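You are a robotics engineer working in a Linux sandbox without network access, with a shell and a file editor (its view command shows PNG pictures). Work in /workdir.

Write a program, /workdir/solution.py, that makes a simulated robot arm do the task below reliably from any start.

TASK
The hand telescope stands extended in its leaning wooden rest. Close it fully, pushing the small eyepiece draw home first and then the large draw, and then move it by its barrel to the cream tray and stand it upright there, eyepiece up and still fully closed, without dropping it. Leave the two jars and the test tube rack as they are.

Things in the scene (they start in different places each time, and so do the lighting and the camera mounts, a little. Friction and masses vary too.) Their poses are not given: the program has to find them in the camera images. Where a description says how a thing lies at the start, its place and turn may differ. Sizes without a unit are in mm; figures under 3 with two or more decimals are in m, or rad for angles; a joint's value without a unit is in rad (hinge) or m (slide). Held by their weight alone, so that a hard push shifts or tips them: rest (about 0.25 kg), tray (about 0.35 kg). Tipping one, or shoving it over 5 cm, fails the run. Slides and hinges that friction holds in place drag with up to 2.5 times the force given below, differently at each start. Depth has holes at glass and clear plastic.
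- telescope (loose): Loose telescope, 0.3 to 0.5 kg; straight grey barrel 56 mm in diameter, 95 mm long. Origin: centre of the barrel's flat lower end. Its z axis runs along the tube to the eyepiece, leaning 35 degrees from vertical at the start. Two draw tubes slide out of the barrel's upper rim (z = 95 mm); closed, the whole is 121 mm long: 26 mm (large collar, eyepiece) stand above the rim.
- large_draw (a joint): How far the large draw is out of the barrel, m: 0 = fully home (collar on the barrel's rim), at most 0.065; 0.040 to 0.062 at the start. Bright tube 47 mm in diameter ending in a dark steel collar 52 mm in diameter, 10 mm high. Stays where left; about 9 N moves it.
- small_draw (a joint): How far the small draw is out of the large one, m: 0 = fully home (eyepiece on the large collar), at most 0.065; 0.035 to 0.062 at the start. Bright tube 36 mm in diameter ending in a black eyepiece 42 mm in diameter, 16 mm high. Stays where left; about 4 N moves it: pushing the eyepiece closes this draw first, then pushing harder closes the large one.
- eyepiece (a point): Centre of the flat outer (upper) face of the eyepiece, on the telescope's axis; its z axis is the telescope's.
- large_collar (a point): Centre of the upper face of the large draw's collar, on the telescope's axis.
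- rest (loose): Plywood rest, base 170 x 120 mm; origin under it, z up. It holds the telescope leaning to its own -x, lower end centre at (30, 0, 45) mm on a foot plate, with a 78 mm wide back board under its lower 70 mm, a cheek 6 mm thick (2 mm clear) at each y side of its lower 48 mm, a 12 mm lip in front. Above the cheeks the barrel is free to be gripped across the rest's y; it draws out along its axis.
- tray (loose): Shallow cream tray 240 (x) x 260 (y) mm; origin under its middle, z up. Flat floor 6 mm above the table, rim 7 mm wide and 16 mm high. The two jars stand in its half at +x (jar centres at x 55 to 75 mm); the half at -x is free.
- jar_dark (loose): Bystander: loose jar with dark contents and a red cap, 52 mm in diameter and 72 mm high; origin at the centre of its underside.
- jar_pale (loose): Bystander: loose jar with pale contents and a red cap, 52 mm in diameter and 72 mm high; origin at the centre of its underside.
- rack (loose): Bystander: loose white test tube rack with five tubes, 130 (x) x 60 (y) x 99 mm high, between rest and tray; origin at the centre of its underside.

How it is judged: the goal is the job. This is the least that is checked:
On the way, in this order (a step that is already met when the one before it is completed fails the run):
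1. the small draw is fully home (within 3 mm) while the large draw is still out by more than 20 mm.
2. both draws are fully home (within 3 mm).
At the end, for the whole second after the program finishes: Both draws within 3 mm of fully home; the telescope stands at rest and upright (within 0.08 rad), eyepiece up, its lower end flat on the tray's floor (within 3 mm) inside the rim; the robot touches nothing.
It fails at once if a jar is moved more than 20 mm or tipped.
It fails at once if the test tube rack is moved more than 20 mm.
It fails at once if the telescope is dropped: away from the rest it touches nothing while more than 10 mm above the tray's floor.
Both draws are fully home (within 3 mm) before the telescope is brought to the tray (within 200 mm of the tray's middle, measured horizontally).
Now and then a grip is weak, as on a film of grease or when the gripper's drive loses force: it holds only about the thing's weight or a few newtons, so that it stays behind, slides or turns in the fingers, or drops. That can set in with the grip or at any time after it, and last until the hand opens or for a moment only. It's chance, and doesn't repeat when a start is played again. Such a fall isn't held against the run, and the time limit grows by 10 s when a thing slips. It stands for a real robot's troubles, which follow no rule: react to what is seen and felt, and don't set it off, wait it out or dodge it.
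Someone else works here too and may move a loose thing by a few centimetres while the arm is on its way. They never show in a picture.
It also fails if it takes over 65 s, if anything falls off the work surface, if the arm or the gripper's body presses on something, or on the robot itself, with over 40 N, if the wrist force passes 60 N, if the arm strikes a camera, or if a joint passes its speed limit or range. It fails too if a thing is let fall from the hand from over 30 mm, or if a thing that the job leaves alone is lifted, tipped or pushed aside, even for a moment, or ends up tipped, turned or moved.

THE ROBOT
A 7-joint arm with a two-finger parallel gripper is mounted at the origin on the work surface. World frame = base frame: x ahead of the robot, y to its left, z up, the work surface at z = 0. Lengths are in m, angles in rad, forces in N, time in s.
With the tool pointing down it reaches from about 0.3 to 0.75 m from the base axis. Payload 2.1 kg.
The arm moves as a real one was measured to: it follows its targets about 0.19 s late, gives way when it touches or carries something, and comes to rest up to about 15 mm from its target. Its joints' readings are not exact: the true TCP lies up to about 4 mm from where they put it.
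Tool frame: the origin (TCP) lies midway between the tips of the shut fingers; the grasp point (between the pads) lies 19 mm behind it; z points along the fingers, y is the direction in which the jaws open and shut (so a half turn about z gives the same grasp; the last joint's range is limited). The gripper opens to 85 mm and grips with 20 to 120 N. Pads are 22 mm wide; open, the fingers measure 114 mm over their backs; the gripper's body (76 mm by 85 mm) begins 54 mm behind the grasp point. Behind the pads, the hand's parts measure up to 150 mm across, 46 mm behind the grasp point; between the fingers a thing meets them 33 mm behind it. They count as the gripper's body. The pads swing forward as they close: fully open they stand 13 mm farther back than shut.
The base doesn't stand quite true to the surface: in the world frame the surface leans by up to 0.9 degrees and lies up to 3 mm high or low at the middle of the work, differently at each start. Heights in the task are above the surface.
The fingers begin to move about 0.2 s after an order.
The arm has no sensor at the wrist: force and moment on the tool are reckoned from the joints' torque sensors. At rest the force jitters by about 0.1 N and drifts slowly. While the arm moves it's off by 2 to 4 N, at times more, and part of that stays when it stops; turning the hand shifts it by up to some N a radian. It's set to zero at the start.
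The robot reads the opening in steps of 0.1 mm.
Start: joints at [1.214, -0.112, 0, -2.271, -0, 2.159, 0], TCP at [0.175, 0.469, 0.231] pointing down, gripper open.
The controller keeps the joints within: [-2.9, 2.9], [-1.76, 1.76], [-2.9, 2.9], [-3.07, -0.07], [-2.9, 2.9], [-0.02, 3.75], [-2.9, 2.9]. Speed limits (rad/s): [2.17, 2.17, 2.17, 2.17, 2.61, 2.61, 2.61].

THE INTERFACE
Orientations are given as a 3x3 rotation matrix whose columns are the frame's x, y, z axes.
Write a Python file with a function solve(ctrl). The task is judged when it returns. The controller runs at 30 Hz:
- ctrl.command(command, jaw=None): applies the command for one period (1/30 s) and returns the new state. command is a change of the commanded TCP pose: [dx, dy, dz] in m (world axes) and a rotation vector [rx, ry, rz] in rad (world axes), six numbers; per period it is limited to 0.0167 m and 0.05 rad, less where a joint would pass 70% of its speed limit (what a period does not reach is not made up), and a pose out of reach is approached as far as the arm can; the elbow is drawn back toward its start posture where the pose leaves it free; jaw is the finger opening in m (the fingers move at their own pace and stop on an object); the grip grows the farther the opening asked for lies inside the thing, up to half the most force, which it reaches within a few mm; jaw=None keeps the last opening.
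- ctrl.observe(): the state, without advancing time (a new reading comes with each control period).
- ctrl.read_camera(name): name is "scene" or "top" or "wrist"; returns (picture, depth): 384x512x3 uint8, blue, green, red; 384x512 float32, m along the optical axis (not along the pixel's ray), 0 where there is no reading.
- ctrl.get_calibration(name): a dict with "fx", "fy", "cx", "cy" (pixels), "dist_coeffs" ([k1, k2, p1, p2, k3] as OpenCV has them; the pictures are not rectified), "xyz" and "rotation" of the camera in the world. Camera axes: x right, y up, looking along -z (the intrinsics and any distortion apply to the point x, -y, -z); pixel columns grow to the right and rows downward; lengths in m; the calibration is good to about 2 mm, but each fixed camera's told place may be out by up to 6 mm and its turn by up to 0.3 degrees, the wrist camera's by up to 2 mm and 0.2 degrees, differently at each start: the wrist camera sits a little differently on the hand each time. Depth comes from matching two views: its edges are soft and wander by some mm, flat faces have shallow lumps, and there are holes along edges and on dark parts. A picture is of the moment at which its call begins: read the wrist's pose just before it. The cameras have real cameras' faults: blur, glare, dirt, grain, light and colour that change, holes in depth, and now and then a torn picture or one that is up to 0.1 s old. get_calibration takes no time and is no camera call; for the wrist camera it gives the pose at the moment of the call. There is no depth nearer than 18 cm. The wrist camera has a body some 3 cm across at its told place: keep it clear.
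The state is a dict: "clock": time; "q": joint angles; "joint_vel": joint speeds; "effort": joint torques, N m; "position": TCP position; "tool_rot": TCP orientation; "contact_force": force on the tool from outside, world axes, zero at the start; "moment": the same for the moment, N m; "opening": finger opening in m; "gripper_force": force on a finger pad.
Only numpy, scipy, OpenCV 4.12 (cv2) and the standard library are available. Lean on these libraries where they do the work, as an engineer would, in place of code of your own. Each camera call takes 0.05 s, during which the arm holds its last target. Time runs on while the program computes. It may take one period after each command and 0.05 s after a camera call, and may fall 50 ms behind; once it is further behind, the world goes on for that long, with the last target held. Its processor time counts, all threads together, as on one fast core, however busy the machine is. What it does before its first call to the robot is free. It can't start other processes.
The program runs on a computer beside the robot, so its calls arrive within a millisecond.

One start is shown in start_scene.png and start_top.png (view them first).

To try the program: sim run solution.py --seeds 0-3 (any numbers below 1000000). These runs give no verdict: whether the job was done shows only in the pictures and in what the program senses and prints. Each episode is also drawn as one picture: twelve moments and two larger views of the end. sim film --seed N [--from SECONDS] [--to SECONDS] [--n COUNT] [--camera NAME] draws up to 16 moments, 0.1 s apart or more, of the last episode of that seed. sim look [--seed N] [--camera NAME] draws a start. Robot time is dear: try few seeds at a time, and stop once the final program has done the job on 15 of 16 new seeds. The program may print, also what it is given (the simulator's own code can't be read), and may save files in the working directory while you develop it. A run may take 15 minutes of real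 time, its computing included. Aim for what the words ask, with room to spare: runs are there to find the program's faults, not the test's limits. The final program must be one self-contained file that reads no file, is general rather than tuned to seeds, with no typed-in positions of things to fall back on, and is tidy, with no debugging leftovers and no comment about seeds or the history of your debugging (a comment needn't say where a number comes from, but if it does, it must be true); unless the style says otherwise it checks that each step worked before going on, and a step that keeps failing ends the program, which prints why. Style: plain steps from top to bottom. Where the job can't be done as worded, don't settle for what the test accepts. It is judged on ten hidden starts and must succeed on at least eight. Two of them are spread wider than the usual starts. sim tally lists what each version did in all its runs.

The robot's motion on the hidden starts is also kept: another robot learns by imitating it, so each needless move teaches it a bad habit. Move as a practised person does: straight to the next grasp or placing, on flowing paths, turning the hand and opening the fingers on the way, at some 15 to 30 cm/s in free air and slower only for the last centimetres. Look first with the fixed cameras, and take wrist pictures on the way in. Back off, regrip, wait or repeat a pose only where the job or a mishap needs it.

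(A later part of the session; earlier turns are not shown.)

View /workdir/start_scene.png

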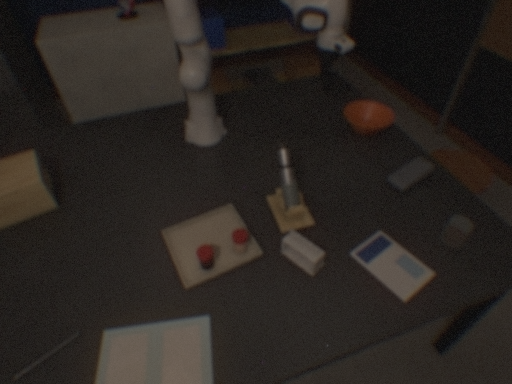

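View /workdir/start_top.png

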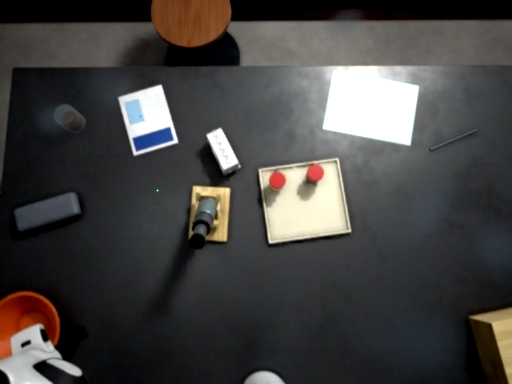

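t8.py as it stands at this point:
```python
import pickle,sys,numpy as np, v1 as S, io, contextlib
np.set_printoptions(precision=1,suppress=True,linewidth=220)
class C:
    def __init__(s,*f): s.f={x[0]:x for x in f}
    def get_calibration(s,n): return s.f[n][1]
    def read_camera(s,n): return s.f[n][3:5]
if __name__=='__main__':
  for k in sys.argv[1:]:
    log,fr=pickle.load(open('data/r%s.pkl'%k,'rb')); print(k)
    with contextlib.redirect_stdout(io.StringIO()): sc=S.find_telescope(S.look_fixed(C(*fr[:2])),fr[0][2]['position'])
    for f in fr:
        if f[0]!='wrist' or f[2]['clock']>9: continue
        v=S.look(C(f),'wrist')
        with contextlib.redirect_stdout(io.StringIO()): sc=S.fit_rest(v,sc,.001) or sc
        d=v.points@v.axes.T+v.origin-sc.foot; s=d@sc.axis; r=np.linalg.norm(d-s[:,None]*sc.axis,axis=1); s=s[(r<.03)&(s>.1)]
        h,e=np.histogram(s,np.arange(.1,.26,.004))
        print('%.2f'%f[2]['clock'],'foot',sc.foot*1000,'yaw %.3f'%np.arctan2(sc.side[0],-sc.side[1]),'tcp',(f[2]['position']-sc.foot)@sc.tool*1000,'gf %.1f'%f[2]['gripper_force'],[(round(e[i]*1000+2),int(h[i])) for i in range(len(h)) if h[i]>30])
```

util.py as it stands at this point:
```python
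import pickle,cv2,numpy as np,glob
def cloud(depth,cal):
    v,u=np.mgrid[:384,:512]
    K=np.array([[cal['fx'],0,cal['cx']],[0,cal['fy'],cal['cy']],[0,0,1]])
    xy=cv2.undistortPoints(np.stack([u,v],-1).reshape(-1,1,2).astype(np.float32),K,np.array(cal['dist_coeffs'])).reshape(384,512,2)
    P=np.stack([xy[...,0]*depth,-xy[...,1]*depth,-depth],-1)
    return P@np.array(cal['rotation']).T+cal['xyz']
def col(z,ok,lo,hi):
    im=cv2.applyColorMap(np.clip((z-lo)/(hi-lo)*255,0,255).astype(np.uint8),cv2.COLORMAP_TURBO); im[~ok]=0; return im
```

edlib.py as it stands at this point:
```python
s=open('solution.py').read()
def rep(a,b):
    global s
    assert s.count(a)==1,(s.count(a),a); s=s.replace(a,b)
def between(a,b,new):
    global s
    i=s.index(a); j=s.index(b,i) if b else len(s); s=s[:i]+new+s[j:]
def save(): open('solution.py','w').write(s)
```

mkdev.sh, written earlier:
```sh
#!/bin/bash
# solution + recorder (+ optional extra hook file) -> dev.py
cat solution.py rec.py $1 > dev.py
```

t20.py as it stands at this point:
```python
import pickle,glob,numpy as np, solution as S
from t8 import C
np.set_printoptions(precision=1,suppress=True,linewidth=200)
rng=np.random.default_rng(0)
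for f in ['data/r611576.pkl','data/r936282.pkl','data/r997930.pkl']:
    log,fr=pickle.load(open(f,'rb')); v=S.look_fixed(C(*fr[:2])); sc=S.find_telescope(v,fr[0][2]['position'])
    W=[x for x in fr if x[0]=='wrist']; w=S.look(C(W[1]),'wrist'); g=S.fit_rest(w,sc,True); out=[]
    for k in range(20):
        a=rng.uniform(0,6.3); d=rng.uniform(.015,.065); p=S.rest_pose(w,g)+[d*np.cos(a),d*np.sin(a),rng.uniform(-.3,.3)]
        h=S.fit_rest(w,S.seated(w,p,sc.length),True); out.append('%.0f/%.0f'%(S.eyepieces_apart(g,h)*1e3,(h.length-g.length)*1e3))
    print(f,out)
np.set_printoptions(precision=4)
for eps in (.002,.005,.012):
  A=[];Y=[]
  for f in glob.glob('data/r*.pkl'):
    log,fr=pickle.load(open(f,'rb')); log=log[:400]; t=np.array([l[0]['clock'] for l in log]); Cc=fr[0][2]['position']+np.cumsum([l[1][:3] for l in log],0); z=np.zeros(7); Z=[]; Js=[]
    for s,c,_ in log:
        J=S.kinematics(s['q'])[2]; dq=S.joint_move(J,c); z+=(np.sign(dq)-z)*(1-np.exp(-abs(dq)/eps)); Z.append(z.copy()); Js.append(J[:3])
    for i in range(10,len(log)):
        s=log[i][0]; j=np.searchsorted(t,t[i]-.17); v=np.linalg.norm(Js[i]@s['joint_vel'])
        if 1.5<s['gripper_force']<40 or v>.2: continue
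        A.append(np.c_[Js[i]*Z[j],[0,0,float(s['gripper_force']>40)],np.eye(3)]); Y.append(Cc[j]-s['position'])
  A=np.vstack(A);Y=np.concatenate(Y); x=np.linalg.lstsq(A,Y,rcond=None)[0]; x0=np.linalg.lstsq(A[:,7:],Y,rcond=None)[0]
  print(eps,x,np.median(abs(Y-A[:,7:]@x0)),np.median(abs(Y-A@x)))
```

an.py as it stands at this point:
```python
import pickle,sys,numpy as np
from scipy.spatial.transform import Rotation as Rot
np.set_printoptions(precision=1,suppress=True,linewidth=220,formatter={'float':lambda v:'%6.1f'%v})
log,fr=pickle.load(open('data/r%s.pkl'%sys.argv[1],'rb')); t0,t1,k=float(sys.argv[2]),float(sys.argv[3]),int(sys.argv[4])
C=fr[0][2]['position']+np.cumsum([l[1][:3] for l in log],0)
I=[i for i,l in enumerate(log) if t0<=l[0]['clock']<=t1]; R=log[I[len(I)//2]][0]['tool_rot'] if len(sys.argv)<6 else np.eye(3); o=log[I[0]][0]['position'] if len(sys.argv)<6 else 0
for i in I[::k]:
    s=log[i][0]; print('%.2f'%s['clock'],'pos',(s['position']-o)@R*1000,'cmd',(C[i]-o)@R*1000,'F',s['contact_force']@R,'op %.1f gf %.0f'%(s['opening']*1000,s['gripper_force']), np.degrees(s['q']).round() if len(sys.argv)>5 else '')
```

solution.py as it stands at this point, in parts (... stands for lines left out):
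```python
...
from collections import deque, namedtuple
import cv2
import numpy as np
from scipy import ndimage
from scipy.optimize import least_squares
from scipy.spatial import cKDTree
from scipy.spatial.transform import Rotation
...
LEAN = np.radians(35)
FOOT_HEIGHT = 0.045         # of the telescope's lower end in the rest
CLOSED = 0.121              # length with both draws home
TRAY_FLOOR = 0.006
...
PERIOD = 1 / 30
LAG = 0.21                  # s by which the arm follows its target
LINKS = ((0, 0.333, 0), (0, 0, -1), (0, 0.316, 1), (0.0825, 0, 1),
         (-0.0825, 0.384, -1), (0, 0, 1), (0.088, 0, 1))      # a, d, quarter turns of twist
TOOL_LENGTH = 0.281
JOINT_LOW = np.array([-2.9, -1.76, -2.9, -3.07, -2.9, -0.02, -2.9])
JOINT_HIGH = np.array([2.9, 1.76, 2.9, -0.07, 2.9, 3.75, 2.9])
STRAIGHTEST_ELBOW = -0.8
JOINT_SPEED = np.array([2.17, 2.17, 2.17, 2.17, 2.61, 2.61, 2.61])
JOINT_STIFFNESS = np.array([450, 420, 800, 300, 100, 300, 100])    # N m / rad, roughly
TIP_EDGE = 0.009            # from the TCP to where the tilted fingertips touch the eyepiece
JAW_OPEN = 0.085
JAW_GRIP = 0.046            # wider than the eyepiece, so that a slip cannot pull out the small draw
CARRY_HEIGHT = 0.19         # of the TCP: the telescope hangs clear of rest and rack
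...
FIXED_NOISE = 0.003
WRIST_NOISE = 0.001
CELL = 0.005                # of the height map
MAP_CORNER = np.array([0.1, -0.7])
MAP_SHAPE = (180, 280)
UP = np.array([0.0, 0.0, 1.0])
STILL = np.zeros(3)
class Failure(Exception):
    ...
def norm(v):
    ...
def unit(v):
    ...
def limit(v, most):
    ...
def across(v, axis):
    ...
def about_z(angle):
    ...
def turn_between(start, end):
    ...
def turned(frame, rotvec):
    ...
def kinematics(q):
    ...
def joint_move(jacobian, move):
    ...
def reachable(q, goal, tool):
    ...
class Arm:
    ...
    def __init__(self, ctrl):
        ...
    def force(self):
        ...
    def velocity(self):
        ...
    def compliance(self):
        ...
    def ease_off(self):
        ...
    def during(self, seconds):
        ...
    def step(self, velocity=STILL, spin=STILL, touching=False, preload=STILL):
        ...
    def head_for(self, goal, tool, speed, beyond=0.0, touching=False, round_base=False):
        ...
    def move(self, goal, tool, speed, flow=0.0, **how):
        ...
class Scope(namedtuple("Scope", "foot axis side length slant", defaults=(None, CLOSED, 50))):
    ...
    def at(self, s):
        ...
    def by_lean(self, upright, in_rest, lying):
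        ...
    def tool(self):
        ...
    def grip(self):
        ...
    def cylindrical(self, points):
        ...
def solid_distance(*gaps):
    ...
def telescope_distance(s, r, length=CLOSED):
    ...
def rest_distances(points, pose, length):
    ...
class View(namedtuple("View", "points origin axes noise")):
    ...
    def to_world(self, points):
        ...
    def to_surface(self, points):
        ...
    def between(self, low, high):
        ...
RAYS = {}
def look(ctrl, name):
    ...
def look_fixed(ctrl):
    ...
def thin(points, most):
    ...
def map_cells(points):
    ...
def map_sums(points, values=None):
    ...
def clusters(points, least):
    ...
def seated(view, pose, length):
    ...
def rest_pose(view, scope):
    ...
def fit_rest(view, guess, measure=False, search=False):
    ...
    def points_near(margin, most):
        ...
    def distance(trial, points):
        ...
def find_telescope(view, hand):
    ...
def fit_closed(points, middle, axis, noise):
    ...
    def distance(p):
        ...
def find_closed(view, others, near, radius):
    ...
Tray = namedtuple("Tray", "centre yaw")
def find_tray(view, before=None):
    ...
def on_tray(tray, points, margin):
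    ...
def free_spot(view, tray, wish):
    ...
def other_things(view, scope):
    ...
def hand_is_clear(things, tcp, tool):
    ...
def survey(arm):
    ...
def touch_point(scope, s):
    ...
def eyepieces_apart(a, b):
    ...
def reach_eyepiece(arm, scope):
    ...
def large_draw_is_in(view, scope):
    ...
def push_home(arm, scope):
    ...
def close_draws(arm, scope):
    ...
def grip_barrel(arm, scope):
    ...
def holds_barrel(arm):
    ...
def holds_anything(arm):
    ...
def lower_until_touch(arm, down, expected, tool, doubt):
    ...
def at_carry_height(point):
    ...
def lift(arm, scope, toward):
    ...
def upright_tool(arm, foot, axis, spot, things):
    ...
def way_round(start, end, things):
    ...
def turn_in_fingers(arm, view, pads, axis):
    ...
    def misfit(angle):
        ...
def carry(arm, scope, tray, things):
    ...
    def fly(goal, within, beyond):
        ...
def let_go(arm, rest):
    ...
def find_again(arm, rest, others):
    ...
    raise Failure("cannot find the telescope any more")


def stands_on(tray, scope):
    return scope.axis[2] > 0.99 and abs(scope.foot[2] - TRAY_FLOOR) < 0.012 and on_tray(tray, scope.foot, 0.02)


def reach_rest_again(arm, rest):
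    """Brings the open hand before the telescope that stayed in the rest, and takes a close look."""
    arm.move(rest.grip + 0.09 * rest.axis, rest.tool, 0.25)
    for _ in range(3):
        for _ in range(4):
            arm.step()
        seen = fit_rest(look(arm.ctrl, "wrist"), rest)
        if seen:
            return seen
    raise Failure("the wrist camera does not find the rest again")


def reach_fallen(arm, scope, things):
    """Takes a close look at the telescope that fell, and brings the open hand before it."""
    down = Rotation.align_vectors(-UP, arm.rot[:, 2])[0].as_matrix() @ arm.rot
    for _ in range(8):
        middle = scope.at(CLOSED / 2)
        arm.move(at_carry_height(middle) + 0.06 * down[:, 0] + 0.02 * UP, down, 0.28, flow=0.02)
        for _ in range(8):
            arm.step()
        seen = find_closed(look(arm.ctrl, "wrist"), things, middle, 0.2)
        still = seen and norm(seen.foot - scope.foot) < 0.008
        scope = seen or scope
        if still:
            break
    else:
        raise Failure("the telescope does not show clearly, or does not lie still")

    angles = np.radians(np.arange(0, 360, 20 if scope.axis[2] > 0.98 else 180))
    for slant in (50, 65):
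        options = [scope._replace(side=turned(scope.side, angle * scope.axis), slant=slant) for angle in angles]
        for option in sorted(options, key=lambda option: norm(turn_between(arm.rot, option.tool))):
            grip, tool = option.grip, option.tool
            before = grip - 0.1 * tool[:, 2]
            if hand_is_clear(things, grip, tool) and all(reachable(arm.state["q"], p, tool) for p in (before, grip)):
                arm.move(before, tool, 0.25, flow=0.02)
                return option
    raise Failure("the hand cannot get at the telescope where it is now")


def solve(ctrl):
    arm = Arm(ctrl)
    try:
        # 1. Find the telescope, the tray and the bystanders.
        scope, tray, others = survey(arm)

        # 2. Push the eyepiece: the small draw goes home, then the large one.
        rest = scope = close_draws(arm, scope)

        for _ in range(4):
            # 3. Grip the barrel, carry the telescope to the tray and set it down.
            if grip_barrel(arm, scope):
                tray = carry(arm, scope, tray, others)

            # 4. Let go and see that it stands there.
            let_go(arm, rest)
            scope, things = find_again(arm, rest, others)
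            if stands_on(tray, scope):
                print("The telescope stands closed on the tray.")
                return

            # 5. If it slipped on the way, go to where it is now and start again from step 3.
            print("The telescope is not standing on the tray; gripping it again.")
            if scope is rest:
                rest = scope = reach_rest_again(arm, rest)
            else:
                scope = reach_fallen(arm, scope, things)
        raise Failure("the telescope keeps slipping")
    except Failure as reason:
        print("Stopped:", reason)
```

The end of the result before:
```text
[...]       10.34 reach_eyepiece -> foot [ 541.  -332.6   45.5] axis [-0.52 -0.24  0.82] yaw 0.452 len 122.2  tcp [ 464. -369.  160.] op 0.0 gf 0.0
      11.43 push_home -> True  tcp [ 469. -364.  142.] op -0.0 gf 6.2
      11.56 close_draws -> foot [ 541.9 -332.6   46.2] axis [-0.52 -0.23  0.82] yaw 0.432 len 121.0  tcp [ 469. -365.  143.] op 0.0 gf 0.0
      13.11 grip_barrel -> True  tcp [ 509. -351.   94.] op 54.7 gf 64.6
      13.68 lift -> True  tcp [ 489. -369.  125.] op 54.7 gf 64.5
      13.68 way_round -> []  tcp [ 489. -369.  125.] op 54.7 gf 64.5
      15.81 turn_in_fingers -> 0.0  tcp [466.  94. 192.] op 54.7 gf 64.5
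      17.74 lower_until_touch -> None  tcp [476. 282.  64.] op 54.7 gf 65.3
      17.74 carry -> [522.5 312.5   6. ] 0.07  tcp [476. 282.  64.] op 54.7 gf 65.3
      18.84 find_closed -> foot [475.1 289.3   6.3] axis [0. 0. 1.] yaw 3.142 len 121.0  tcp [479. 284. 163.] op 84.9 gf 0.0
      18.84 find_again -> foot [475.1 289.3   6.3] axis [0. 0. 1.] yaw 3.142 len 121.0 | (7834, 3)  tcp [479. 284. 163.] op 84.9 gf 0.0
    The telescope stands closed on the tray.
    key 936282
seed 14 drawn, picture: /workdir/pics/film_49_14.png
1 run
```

```bash
cd /workdir; cat > t21.py <<'E'
import pickle,glob,time,numpy as np, solution as S,cv2
from t8 import C
from util import col
np.set_printoptions(precision=1,suppress=True,linewidth=200)
log,fr=pickle.load(open('data/r611576.pkl','rb')); W=[x for x in fr if x[0]=='wrist'][-4:]; ims=[]
sc=S.seated(S.View(0,np.zeros(3),np.eye(3),0),[.6497,.1772,-.327],.121)
for f in W:
    v=S.look(C(f),'wrist'); r=S.fit_rest(v,sc); P=v.between(.007,.2); P=P[np.linalg.norm(P[:,:2]-sc.at(.05)[:2],axis=1)<.1]; p=S.rest_pose(v,r or sc); d=np.minimum(*S.rest_distances(P,p,.121)); L=(P-[p[0],p[1],0])@S.about_z(p[2])
    im=np.zeros((300,400,3),np.uint8)
    for q,e in zip(L,d): cv2.circle(im,(int(q[0]*1800+260),int(295-q[2]*1800)),0,(255,255,255) if abs(e)<.003 else (0,0,255),-1)
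    print(r); ims.append(np.vstack([f[3][50:330,70:470],col(f[4],f[4]>0,.15,.35)[50:330,70:470],im]))
cv2.imwrite('w.png',np.hstack(ims))
for k in ['611576','801489','936282']:
    log,fr=pickle.load(open('data/r%s.pkl'%k,'rb')); t=np.array([0]+[l[0]['clock'] for l in log]); print([(round(a,2),round(b,3)) for a,b in zip(t,np.diff(t)) if b>.09])
E
python3 t21.py; python3 an.py 801489 8.7 9.7 2 w | cut -c1-120
```

View /workdir/w.png

```text
Scope(foot=array([0.6, 0.2, 0. ]), axis=array([-0.6,  0.2,  0.8]), side=array([-0.3, -0.9, -0. ]), length=0.121, slant=50)
None
None
None
[(np.float64(0.0), np.float64(0.192)), (np.float64(8.94), np.float64(0.133))]
[(np.float64(0.0), np.float64(0.2))]
[(np.float64(0.0), np.float64(0.225))]
8.70 pos [ 627.8 -213.2  113.1] cmd [ 595.0 -207.4  169.5] F [   1.3    2.9   -5.7] op 54.7 gf 64 [ -16.0   20.0   -3.0 
8.77 pos [ 621.6 -213.5  124.4] cmd [ 588.1 -202.0  182.9] F [  -0.5    2.6   -5.4] op 54.7 gf 64 [ -17.0   18.0   -3.0 
8.83 pos [ 614.8 -212.5  138.0] cmd [ 580.8 -196.1  195.0] F [  -2.0    1.5   -5.0] op 54.7 gf 64 [ -17.0   16.0   -3.0 
8.90 pos [ 607.9 -210.0  153.2] cmd [ 572.5 -187.7  202.3] F [  -1.3    3.2   -5.3] op 54.7 gf 64 [ -17.0   13.0   -3.0 
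8.97 pos [ 600.4 -205.3  168.3] cmd [ 563.6 -177.3  204.8] F [  -0.8    1.9   -2.7] op 54.7 gf 64 [ -17.0   10.0   -3.0 
9.03 pos [ 591.4 -198.7  181.1] cmd [ 554.9 -166.4  205.8] F [  -2.0    1.8   -2.7] op 55.9 gf 6 [ -17.0    8.0   -2.0 -
9.10 pos [ 580.8 -190.1  190.2] cmd [ 546.2 -154.6  205.9] F [   0.2    0.3    0.5] op 55.9 gf 6 [ -17.0    5.0   -2.0 -
9.17 pos [ 569.3 -179.0  195.2] cmd [ 537.2 -141.4  205.1] F [  -0.9   -0.8   -2.1] op 55.9 gf 6 [ -17.0    3.0   -2.0 -
9.23 pos [ 557.3 -165.9  196.9] cmd [ 528.3 -127.8  203.7] F [  -1.3   -0.5   -2.6] op 55.9 gf 6 [ -16.0    2.0   -1.0 -
9.30 pos [ 545.2 -151.2  196.3] cmd [ 520.1 -114.6  202.2] F [   0.0    2.0   -2.9] op 55.9 gf 6 [ -16.0    1.0   -1.0 -
9.37 pos [ 533.4 -135.7  194.4] cmd [ 512.5 -102.0  201.0] F [  -1.9    2.5   -3.7] op 55.9 gf 6 [ -15.0    0.0    0.0 -
9.43 pos [ 522.8 -120.3  192.4] cmd [ 505.2  -89.8  200.1] F [  -1.2    0.2   -4.3] op 55.9 gf 6 [ -14.0    0.0    1.0 -
9.50 pos [ 513.0 -105.6  191.6] cmd [ 498.1  -77.9  199.6] F [  -0.6    1.4   -1.8] op 55.9 gf 6 [ -14.0    1.0    2.0 -
9.57 pos [ 504.4  -92.1  191.5] cmd [ 491.0  -66.3  199.3] F [  -2.3    3.8   -3.3] op 55.9 gf 6 [ -13.0    1.0    2.0 -
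9.63 pos [ 497.0  -79.8  191.8] cmd [ 484.9  -54.3  199.0] F [  -0.5    0.3   -3.0] op 54.7 gf 66 [ -12.0    1.0    3.0 
9.70 pos [ 490.4  -68.2  192.0] cmd [ 482.6  -40.2  198.4] F [  -1.9    1.7   -3.4] op 54.7 gf 66 [ -11.0    2.0    3.0
```

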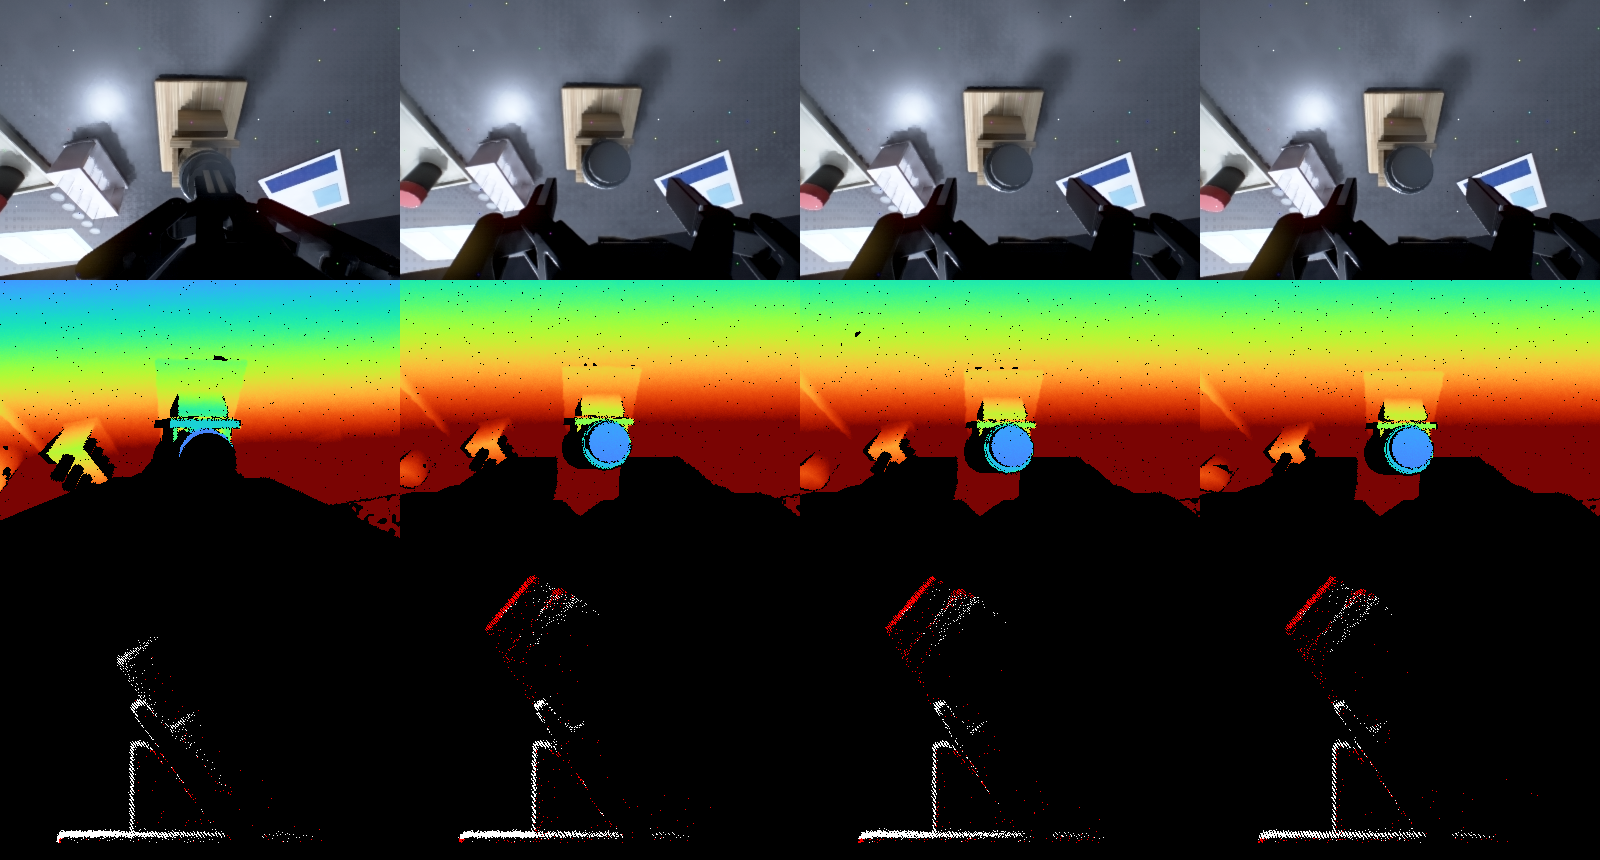

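```bash
cd /workdir; python3 - <<'E'
from edlib import *
between('def reach_rest_again','def reach_fallen','''def reach_rest_again(arm, rest):
    """Brings the open hand before the telescope that stayed in the rest, where it may now sit askew."""
    arm.move(rest.grip + 0.1 * rest.axis, rest.tool, 0.25)
    for _ in range(3):
        for _ in range(4):
            arm.step()
        view = look(arm.ctrl, "wrist")
        seen = fit_rest(view, rest)
        if seen:
            return seen
        points = view.to_world(view.between(0.1, 0.2))
        points = points[rest.cylindrical(points)[1] < 0.06]
        if len(points) > 200:
            share, middle, axis = fit_closed(thin(points, 400), points.mean(0) - 0.05 * rest.axis, rest.axis, view.noise)
            if share > 0.6:
                return Scope(middle - CLOSED / 2 * axis, axis, rest.side)
    raise Failure("the wrist camera does not find the telescope in the rest")


''')
rep('''            if scope is rest:
                rest = scope = reach_rest_again(arm, rest)
            else:
                scope = reach_fallen(arm, scope, things)
''','''            scope = reach_rest_again(arm, rest) if scope is rest else reach_fallen(arm, scope, things)
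''')
save()
E
cat >> t21.py <<'E'
for f in W[1:]:
    view=S.look(C(f),'wrist'); points = view.to_world(view.between(0.1, 0.2)); points = points[sc.cylindrical(points)[1] < 0.06]
    sh,m,a=S.fit_closed(S.thin(points, 400), points.mean(0) - 0.05 * sc.axis, sc.axis, view.noise); print(sh,(m-a*.0605)*1e3,np.degrees(np.arccos(a[2])),np.degrees(np.arctan2(-a[1],-a[0])))
E
python3 t21.py | tail -3
echo "{'538392':(.5,.4,.0560),'611576':(.65,.3,.058),'852740':(.85,.3,.058),'801489':(.5,.3,.0561),'022763':(1.2,.3,.058),'722388':(.75,.3,.058)}" > plan.txt
./mkdev.sh hook_slip.py; sim run dev.py --seeds 13,15,16,12,5,3 | grep -v 'survey\|reach_eye\|push_home\|way_round\|close_draws\|carry ->'
```

```text
0.9577825987438093 [658.  176.9  63.5] 49.96487268049756 -18.21919967077078
0.9530291735629524 [657.2 177.   62.7] 49.2083482586863 -17.868893586559636
0.9567285023825235 [657.7 177.4  63.2] 49.77425935930758 -17.249637209240063
seed 13: ran (11.52 s)
  peaks (forces smoothed over 0.04 s; joint_speed as a share of its limit): {'wrist_N': 21.16, 'joint_speed': 0.37}
  printed:
    PLAN (0.5, 0.4, 0.056)
      7.48 grip_barrel -> True  tcp [ 577. -100.   93.] op 54.7 gf 64.4
      8.05 lift -> True  tcp [558. -91. 127.] op 54.7 gf 64.4
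      9.02 find_closed -> foot [486.7 -32.6  25.8] axis [-0.9   0.43  0.03] yaw 2.698 len 121.0  tcp [506.  81. 195.] op 68.7 gf 0.0
      9.02 find_again -> foot [486.7 -32.6  25.8] axis [-0.9   0.43  0.03] yaw 2.698 len 121.0 | (7300, 3)  tcp [506.  81. 195.] op 68.7 gf 0.0
    The telescope is not standing on the tray; gripping it again.
      9.82 find_closed -> foot [489.4 -38.5  31.5] axis [-0.91  0.42  0.  ] yaw 2.711 len 121.0  tcp [496. -24. 209.] op 84.9 gf 0.0
      10.17 find_closed -> foot [489.  -39.9  31.2] axis [-0.9   0.43  0.  ] yaw 2.701 len 121.0  tcp [487. -28. 212.] op 84.9 gf 0.0
    Stopped: the hand cannot get at the telescope where it is now
    key 538392
seed 15: ran (11.07 s, 0.07 s of it while the program computed)
  peaks (forces smoothed over 0.04 s; joint_speed as a share of its limit): {'wrist_N': 18.3, 'joint_speed': 0.43}
  printed:
    PLAN (0.65, 0.3, 0.058)
      6.97 grip_barrel -> True  tcp [616. 191.  93.] op 54.7 gf 65.0
      7.54 lift -> True  tcp [596. 201. 125.] op 54.7 gf 65.0
      8.61 find_closed -> foot [511.5 157.7  26.5] axis [-0.99 -0.1   0.02] yaw -3.042 len 121.0  tcp [518.  22. 193.] op 73.3 gf 0.0
      8.61 find_again -> foot [511.5 157.7  26.5] axis [-0.99 -0.1   0.02] yaw -3.042 len 121.0 | (7488, 3)  tcp [518.  22. 193.] op 73.3 gf 0.0
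    The telescope is not standing on the tray; gripping it again.
      9.38 find_closed -> foot [516.3 145.   27.8] axis [-0.99 -0.13 -0.01] yaw -3.015 len 121.0  tcp [510. 130. 208.] op 84.9 gf 0.0
      9.72 find_closed -> foot [516.2 144.8  27.8] axis [-0.99 -0.12 -0.01] yaw -3.020 len 121.0  tcp [512. 123. 211.] op 84.9 gf 0.0
    Stopped: the hand cannot get at the telescope where it is now
    key 611576
seed 16: ran (22.53 s)
  peaks (forces smoothed over 0.04 s; joint_speed as a share of its limit): {'wrist_N': 17.89, 'joint_speed': 0.54}
  printed:
    PLAN (0.85, 0.3, 0.058)
      7.72 grip_barrel -> True  tcp [ 571. -217.   97.] op 54.7 gf 64.2
      8.25 lift -> True  tcp [ 554. -218.  126.] op 54.7 gf 64.3
      9.62 find_closed -> foot [530.  -34.2  25.2] axis [-0.49  0.87  0.01] yaw 2.085 len 121.0  tcp [478.  20. 189.] op 82.0 gf 0.0
      9.62 find_again -> foot [530.  -34.2  25.2] axis [-0.49  0.87  0.01] yaw 2.085 len 121.0 | (7630, 3)  tcp [478.  20. 189.] op 82.0 gf 0.0
    The telescope is not standing on the tray; gripping it again.
      10.32 find_closed -> foot [558.7 -25.8  32.7] axis [-0.49  0.87 -0.02] yaw 2.080 len 121.0  tcp [550.  14. 211.] op 84.9 gf 0.0
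      10.73 find_closed -> foot [576.4 -17.4  33.3] axis [-0.48  0.88 -0.01] yaw 2.072 len 121.0  tcp [579.  21. 207.] op 84.9 gf 0.0
      11.12 find_closed -> foot [583.5 -11.2  32.4] axis [-0.48  0.88 -0.02] yaw 2.076 len 121.0  tcp [595.  27. 211.] op 84.9 gf 0.0
      11.47 find_closed -> foot [591.3  -7.8  32.5] axis [-0.48  0.88 -0.02] yaw 2.073 len 121.0  tcp [605.  32. 210.] op 84.9 gf 0.0
      11.82 find_closed -> foot [596.   -4.1  32.4] axis [-0.48  0.88 -0.02] yaw 2.074 len 121.0  tcp [613.  37. 210.] op 84.9 gf 0.0
      13.63 reach_fallen -> foot [596.   -4.1  32.4] axis [-0.48  0.88 -0.02] yaw 2.074 len 121.0  tcp [552.  93. 116.] op 84.9 gf 0.0
      15.83 grip_barrel -> True  tcp [570.  51.  19.] op 54.5 gf 66.3
      16.73 lift -> True  tcp [574.  59. 144.] op 54.5 gf 66.4
      18.10 turn_in_fingers -> 0.0  tcp [474. 194. 192.] op 54.5 gf 66.3
      20.03 lower_until_touch -> None  tcp [445. 271.  68.] op 54.5 gf 66.5
      21.13 find_closed -> foot [454.6 268.5   7.4] axis [0. 0. 1.] yaw 3.142 len 121.0  tcp [453. 273. 167.] op 85.0 gf 0.0
      21.13 find_again -> foot [454.6 268.5   7.4] axis [0. 0. 1.] yaw 3.142 len 121.0 | (7596, 3)  tcp [453. 273. 167.] op 85.0 gf 0.0
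    The telescope stands closed on the tray.
    key 852740
seed 12: ran (21.71 s, 0.07 s of it while the program computed)
  peaks (forces smoothed over 0.04 s; joint_speed as a share of its limit): {'wrist_N': 18.09, 'joint_speed': 0.7}
  printed:
    PLAN (0.5, 0.3, 0.0561)
      5.88 large_draw_is_in -> False  tcp [ 576. -205.  167.] op -0.0 gf 4.8
      8.24 grip_barrel -> True  tcp [ 640. -209.   96.] op 54.7 gf 64.5
      8.78 lift -> True  tcp [ 622. -214.  124.] op 54.7 gf 64.7
      9.78 find_closed -> foot [ 439.9 -168.3   25. ] axis [ 0.99 -0.13  0.01] yaw -0.127 len 121.0  tcp [508. -94. 197.] op 84.6 gf 0.0
      9.78 find_again -> foot [ 439.9 -168.3   25. ] axis [ 0.99 -0.13  0.01] yaw -0.127 len 121.0 | (6729, 3)  tcp [508. -94. 197.] op 84.6 gf 0.0
    The telescope is not standing on the tray; gripping it again.
      10.47 find_closed -> foot [ 539.2 -187.4   31.8] axis [-0.98  0.19 -0.02] yaw 2.948 len 121.0  tcp [ 550. -174.  211.] op 84.9 gf 0.0
      10.82 find_closed -> foot [ 539.9 -187.3   31.7] axis [-0.98  0.19 -0.02] yaw 2.952 len 121.0  tcp [ 556. -180.  207.] op 84.9 gf 0.0
      11.74 reach_fallen -> foot [ 539.9 -187.3   31.7] axis [-0.98  0.19 -0.02] yaw -0.189 len 121.0  tcp [ 466. -169.  140.] op 84.9 gf 0.0
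      14.18 grip_barrel -> True  tcp [ 481. -176.   12.] op 54.7 gf 63.6
      15.07 lift -> True  tcp [ 492. -162.  145.] op 54.7 gf 63.7
      16.57 turn_in_fingers -> 0.0  tcp [446.  52. 196.] op 54.7 gf 63.7
      18.31 lower_until_touch -> None  tcp [434. 165.  71.] op 54.7 gf 63.9
      19.41 find_closed -> None  tcp [441. 165. 170.] op 85.0 gf 0.0
      19.41 find_closed -> None  tcp [441. 165. 170.] op 85.0 gf 0.0
      19.41 find_closed -> None  tcp [441. 165. 170.] op 85.0 gf 0.0
      19.41 find_closed -> None  tcp [441. 165. 170.] op 85.0 gf 0.0
      19.41 find_closed -> None  tcp [441. 165. 170.] op 85.0 gf 0.0
      19.41 find_closed -> None  tcp [441. 165. 170.] op 85.0 gf 0.0
      19.41 find_closed -> None  tcp [441. 165. 170.] op 85.0 gf 0.0
      19.41 find_closed -> None  tcp [441. 165. 170.] op 85.0 gf 0.0
      19.41 find_closed -> None  tcp [441. 165. 170.] op 85.0 gf 0.0
      19.41 find_closed -> None  tcp [441. 165. 170.] op 85.0 gf 0.0
    Stopped: cannot find the telescope any more
    key 801489
seed 5: ran (21.04 s, 0.06 s of it while the program computed)
  peaks (forces smoothed over 0.04 s; joint_speed as a share of its limit): {'wrist_N': 19.64, 'joint_speed': 0.71}
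  printed:
    PLAN (1.2, 0.3, 0.058)
      7.67 grip_barrel -> True  tcp [ 478. -285.   85.] op 54.8 gf 65.0
      8.28 lift -> True  tcp [ 460. -266.  127.] op 54.8 gf 65.2
      9.31 turn_in_fingers -> 0.0  tcp [432. -53. 197.] op 58.0 gf 0.0
      9.79 find_closed -> foot [493.7 -85.2  24.4] axis [ 0.98 -0.21  0.04] yaw -0.210 len 121.0  tcp [437.  39. 190.] op 68.7 gf 0.0
      9.79 find_again -> foot [493.7 -85.2  24.4] axis [ 0.98 -0.21  0.04] yaw -0.210 len 121.0 | (7555, 3)  tcp [437.  39. 190.] op 68.7 gf 0.0
    The telescope is not standing on the tray; gripping it again.
      11.09 find_closed -> foot [499.9 -88.4  24.7] axis [ 0.97 -0.23 -0.  ] yaw -0.236 len 121.0  tcp [ 605. -135.  202.] op 84.9 gf 0.0
      11.71 reach_fallen -> foot [499.9 -88.4  24.7] axis [ 0.97 -0.23 -0.  ] yaw -0.236 len 121.0  tcp [ 590. -120.  155.] op 84.9 gf 0.0
      13.91 grip_barrel -> True  tcp [ 561. -103.   14.] op 54.3 gf 65.8
      14.84 lift -> True  tcp [558. -97. 142.] op 54.3 gf 65.7
      16.81 turn_in_fingers -> 0.0  tcp [479.  24. 182.] op 54.3 gf 65.8
      18.54 lower_until_touch -> None  tcp [443. 128.  73.] op 54.3 gf 66.2
      19.64 find_closed -> foot [434.7 135.5   3.9] axis [0. 0. 1.] yaw 3.142 len 121.0  tcp [448. 133. 171.] op 85.0 gf 0.0
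      19.64 find_again -> foot [434.7 135.5   3.9] axis [0. 0. 1.] yaw 3.142 len 121.0 | (7478, 3)  tcp [448. 133. 171.] op 85.0 gf 0.0
    The telescope stands closed on the tray.
    key 022763
seed 3: ran (12.0 s, 0.08 s of it while the program computed)
  peaks (forces smoothed over 0.04 s; joint_speed as a share of its limit): {'wrist_N': 19.48, 'joint_speed': 0.45}
  printed:
    PLAN (0.75, 0.3, 0.058)
      7.77 grip_barrel -> True  tcp [ 454. -206.   83.] op 54.8 gf 64.5
      8.37 lift -> True  tcp [ 426. -229.  123.] op 54.8 gf 64.6
      9.57 find_closed -> foot [308.1 -60.5  31.1] axis [-0.31  0.95 -0.01] yaw 1.884 len 121.0  tcp [409. -29. 190.] op 82.0 gf 0.0
      9.57 find_again -> foot [308.1 -60.5  31.1] axis [-0.31  0.95 -0.01] yaw 1.884 len 121.0 | (7107, 3)  tcp [409. -29. 190.] op 82.0 gf 0.0
    The telescope is not standing on the tray; gripping it again.
      10.30 find_closed -> foot [305.9 -65.1  21.4] axis [-0.37  0.93 -0.01] yaw 1.947 len 121.0  tcp [362.  12. 209.] op 84.9 gf 0.0
      10.65 find_closed -> foot [303.8 -66.2  21.6] axis [-0.37  0.93 -0.01] yaw 1.946 len 121.0  tcp [338.  14. 212.] op 84.9 gf 0.0
    Stopped: the hand cannot get at the telescope where it is now
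    key 722388
seed 3 drawn, picture: /workdir/pics/film_55_3.png
seed 5 drawn, picture: /workdir/pics/film_55_5.png
seed 12 drawn, picture: /workdir/pics/film_55_12.png
seed 13 drawn, picture: /workdir/pics/film_55_13.png
seed 15 drawn, picture: /workdir/pics/film_55_15.png
seed 16 drawn, picture: /workdir/pics/film_55_16.png
6 run
```

View /workdir/pics/film_55_12.png

```bash
cd /workdir; cat > t22.py <<'E'
import pickle,numpy as np, solution as S
from t8 import C
np.set_printoptions(precision=2,suppress=True,linewidth=200)
def roll(q,goal,tool):
    Q=[]
    for n in range(12,-2,-1):
        p,R,J=S.kinematics(q); gap=np.r_[goal-p,S.turn_between(R,tool)]; q=q+S.joint_move(J,gap/max(n,1)); Q.append(q)
    return np.degrees(q).round(), np.degrees(np.min(Q,0))[3].round(), round(S.norm(gap),3)
for k,foot,ax in [('538392',[.489,-.04,.031],[-.9,.43,0]),('611576',[.516,.145,.028],[-.99,-.12,0]),('722388',[.304,-.066,.022],[-.37,.93,0])]:
    log,fr=pickle.load(open('data/r%s.pkl'%k,'rb')); q=log[-1][0]['q']; ax=S.unit(np.array(ax))
    v=S.look_fixed(C(*fr[:2])); sc=S.find_telescope(v,fr[0][2]['position']); o=S.other_things(v,sc); P=v.between(.02,.11); o=np.vstack([o,P[S.rest_distances(P,S.rest_pose(v,sc),.121)[0]<.015]])
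    for sl in (50,65,80):
        for sg in (1,-1):
            s=S.Scope(np.array(foot),ax,sg*np.cross(ax,S.UP),.121,sl); print(k,sl,sg,S.hand_is_clear(o,s.grip,s.tool),roll(q,s.grip,s.tool),roll(q,s.grip-.1*s.tool[:,2],s.tool))
E
python3 t22.py
```

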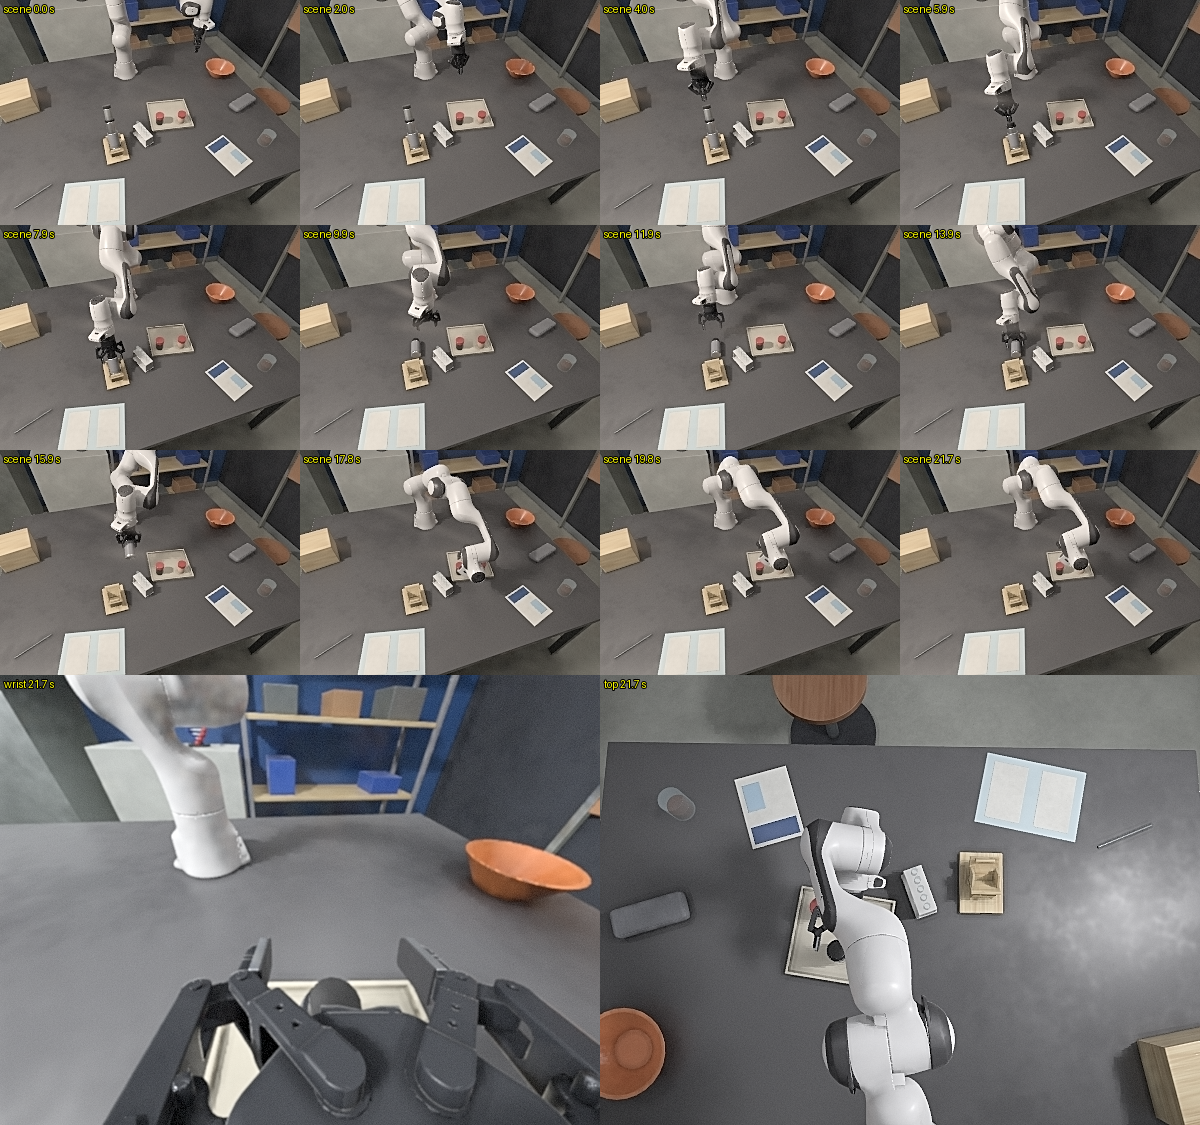

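```text
538392 50 1 True (array([   2.,    8.,    1., -155., -137.,  154.,  -18.]), np.float64(-155.0), 0.0) (array([   1.,  -17.,    4., -170., -115.,  160.,  -39.]), np.float64(-170.0), 0.0)
538392 50 -1 True (array([ -43.,   11.,   43., -156., -135.,  149.,  154.]), np.float64(-163.0), 0.0) (array([ -58.,  -41.,   78., -182.,  -26.,  203.,   79.]), np.float64(-182.0), 0.0)
538392 65 1 True (array([  -1.,   10.,   -6., -149., -116.,  172.,  -47.]), np.float64(-156.0), 0.0) (array([   2.,  -17.,   -7., -168.,  -67.,  168.,  -95.]), np.float64(-169.0), 0.0)
538392 65 -1 True (array([ -13.,   10.,    6., -150., -115.,  171.,  131.]), np.float64(-161.0), 0.0) (array([ -27.,  -20.,   29., -173.,  -34.,  177.,   61.]), np.float64(-173.0), 0.0)
538392 80 1 True (array([   1.,    8.,   -5., -157.,  -27.,  174., -132.]), np.float64(-157.0), 0.0) (array([  14.,  -14.,  -16., -161.,  -19.,  155., -139.]), np.float64(-161.0), 0.0)
538392 80 -1 True (array([   2.,    8.,   -6., -157.,  -27.,  174.,   48.]), np.float64(-157.0), 0.0) (array([  -2.,  -13.,    3., -161.,   -9.,  156.,   34.]), np.float64(-161.0), 0.0)
611576 50 1 True (array([  40.,   14.,  -21., -146.,  195.,  161.,   -0.]), np.float64(-153.0), 0.0) (array([  -2.,   -9.,   21., -159.,  206.,  169.,  -15.]), np.float64(-165.0), 0.001)
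611576 50 -1 True (array([  -2.,   14.,   17., -148., -157.,  158.,  163.]), np.float64(-157.0), 0.0) (array([ -70.,  -34.,   93., -178.,  -25.,  222.,   53.]), np.float64(-178.0), 0.0)
611576 65 1 True (array([  78.,   27.,  -45., -142.,  122.,  174.,   92.]), np.float64(-155.0), 0.015) (array([ -14.,  -11.,   43., -169.,   26.,  184.,  177.]), np.float64(-169.0), 0.002)
611576 65 -1 True (array([  69.,   38.,  -60., -153.,  -56.,  216.,   75.]), np.float64(-161.0), 0.087) (array([ -11.,  -10.,   22., -167.,  -44.,  183.,   49.]), np.float64(-168.0), 0.002)
611576 80 1 True (array([  32.,   13.,  -13., -151.,    6.,  174.,  187.]), np.float64(-152.0), 0.0) (array([  10.,   -7.,    8., -155.,   -3.,  158.,  193.]), np.float64(-155.0), 0.0)
611576 80 -1 True (array([  21.,   13.,   -4., -151.,   -7.,  174.,   17.]), np.float64(-151.0), 0.0) (array([  21.,   -7.,   -4., -155.,   -6.,  158.,   16.]), np.float64(-155.0), 0.0)
722388 50 1 True (array([ -22.,    2.,   44., -169.,  -79.,  137.,  -14.]), np.float64(-171.0), 0.001) (array([   5.,  -24.,   41., -174.,  -32.,  135.,  -43.]), np.float64(-174.0), 0.0)
722388 50 -1 True (array([ -57.,  -40.,  113., -176.,   19.,  168.,  102.]), np.float64(-186.0), 0.0) (array([ -17.,  -51.,   85., -174.,   26.,  137.,   97.]), np.float64(-184.0), 0.0)
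722388 65 1 True (array([ -32.,   -5.,   39., -172.,  -76.,  159.,  -31.]), np.float64(-176.0), 0.0) (array([   9.,  -35.,   21., -180.,  -21.,  142.,  -68.]), np.float64(-180.0), 0.0)
722388 65 -1 True (array([ -62.,  -25.,   98., -179.,   14.,  176.,   89.]), np.float64(-183.0), 0.0) (array([ -14.,  -49.,   63., -179.,   29.,  141.,   80.]), np.float64(-181.0), 0.0)
722388 80 1 True (array([ -26.,   -6.,   20., -175.,  -52.,  171.,  -65.]), np.float64(-178.0), 0.003) (array([   7.,  -38.,    2., -179.,  -15.,  143.,  -91.]), np.float64(-179.0), 0.0)
722388 80 -1 True (array([ -53.,  -11.,   68., -179.,    9.,  176.,   74.]), np.float64(-179.0), 0.002) (array([ -18.,  -44.,   42., -179.,   28.,  140.,   61.]), np.float64(-179.0), 0.0)
```

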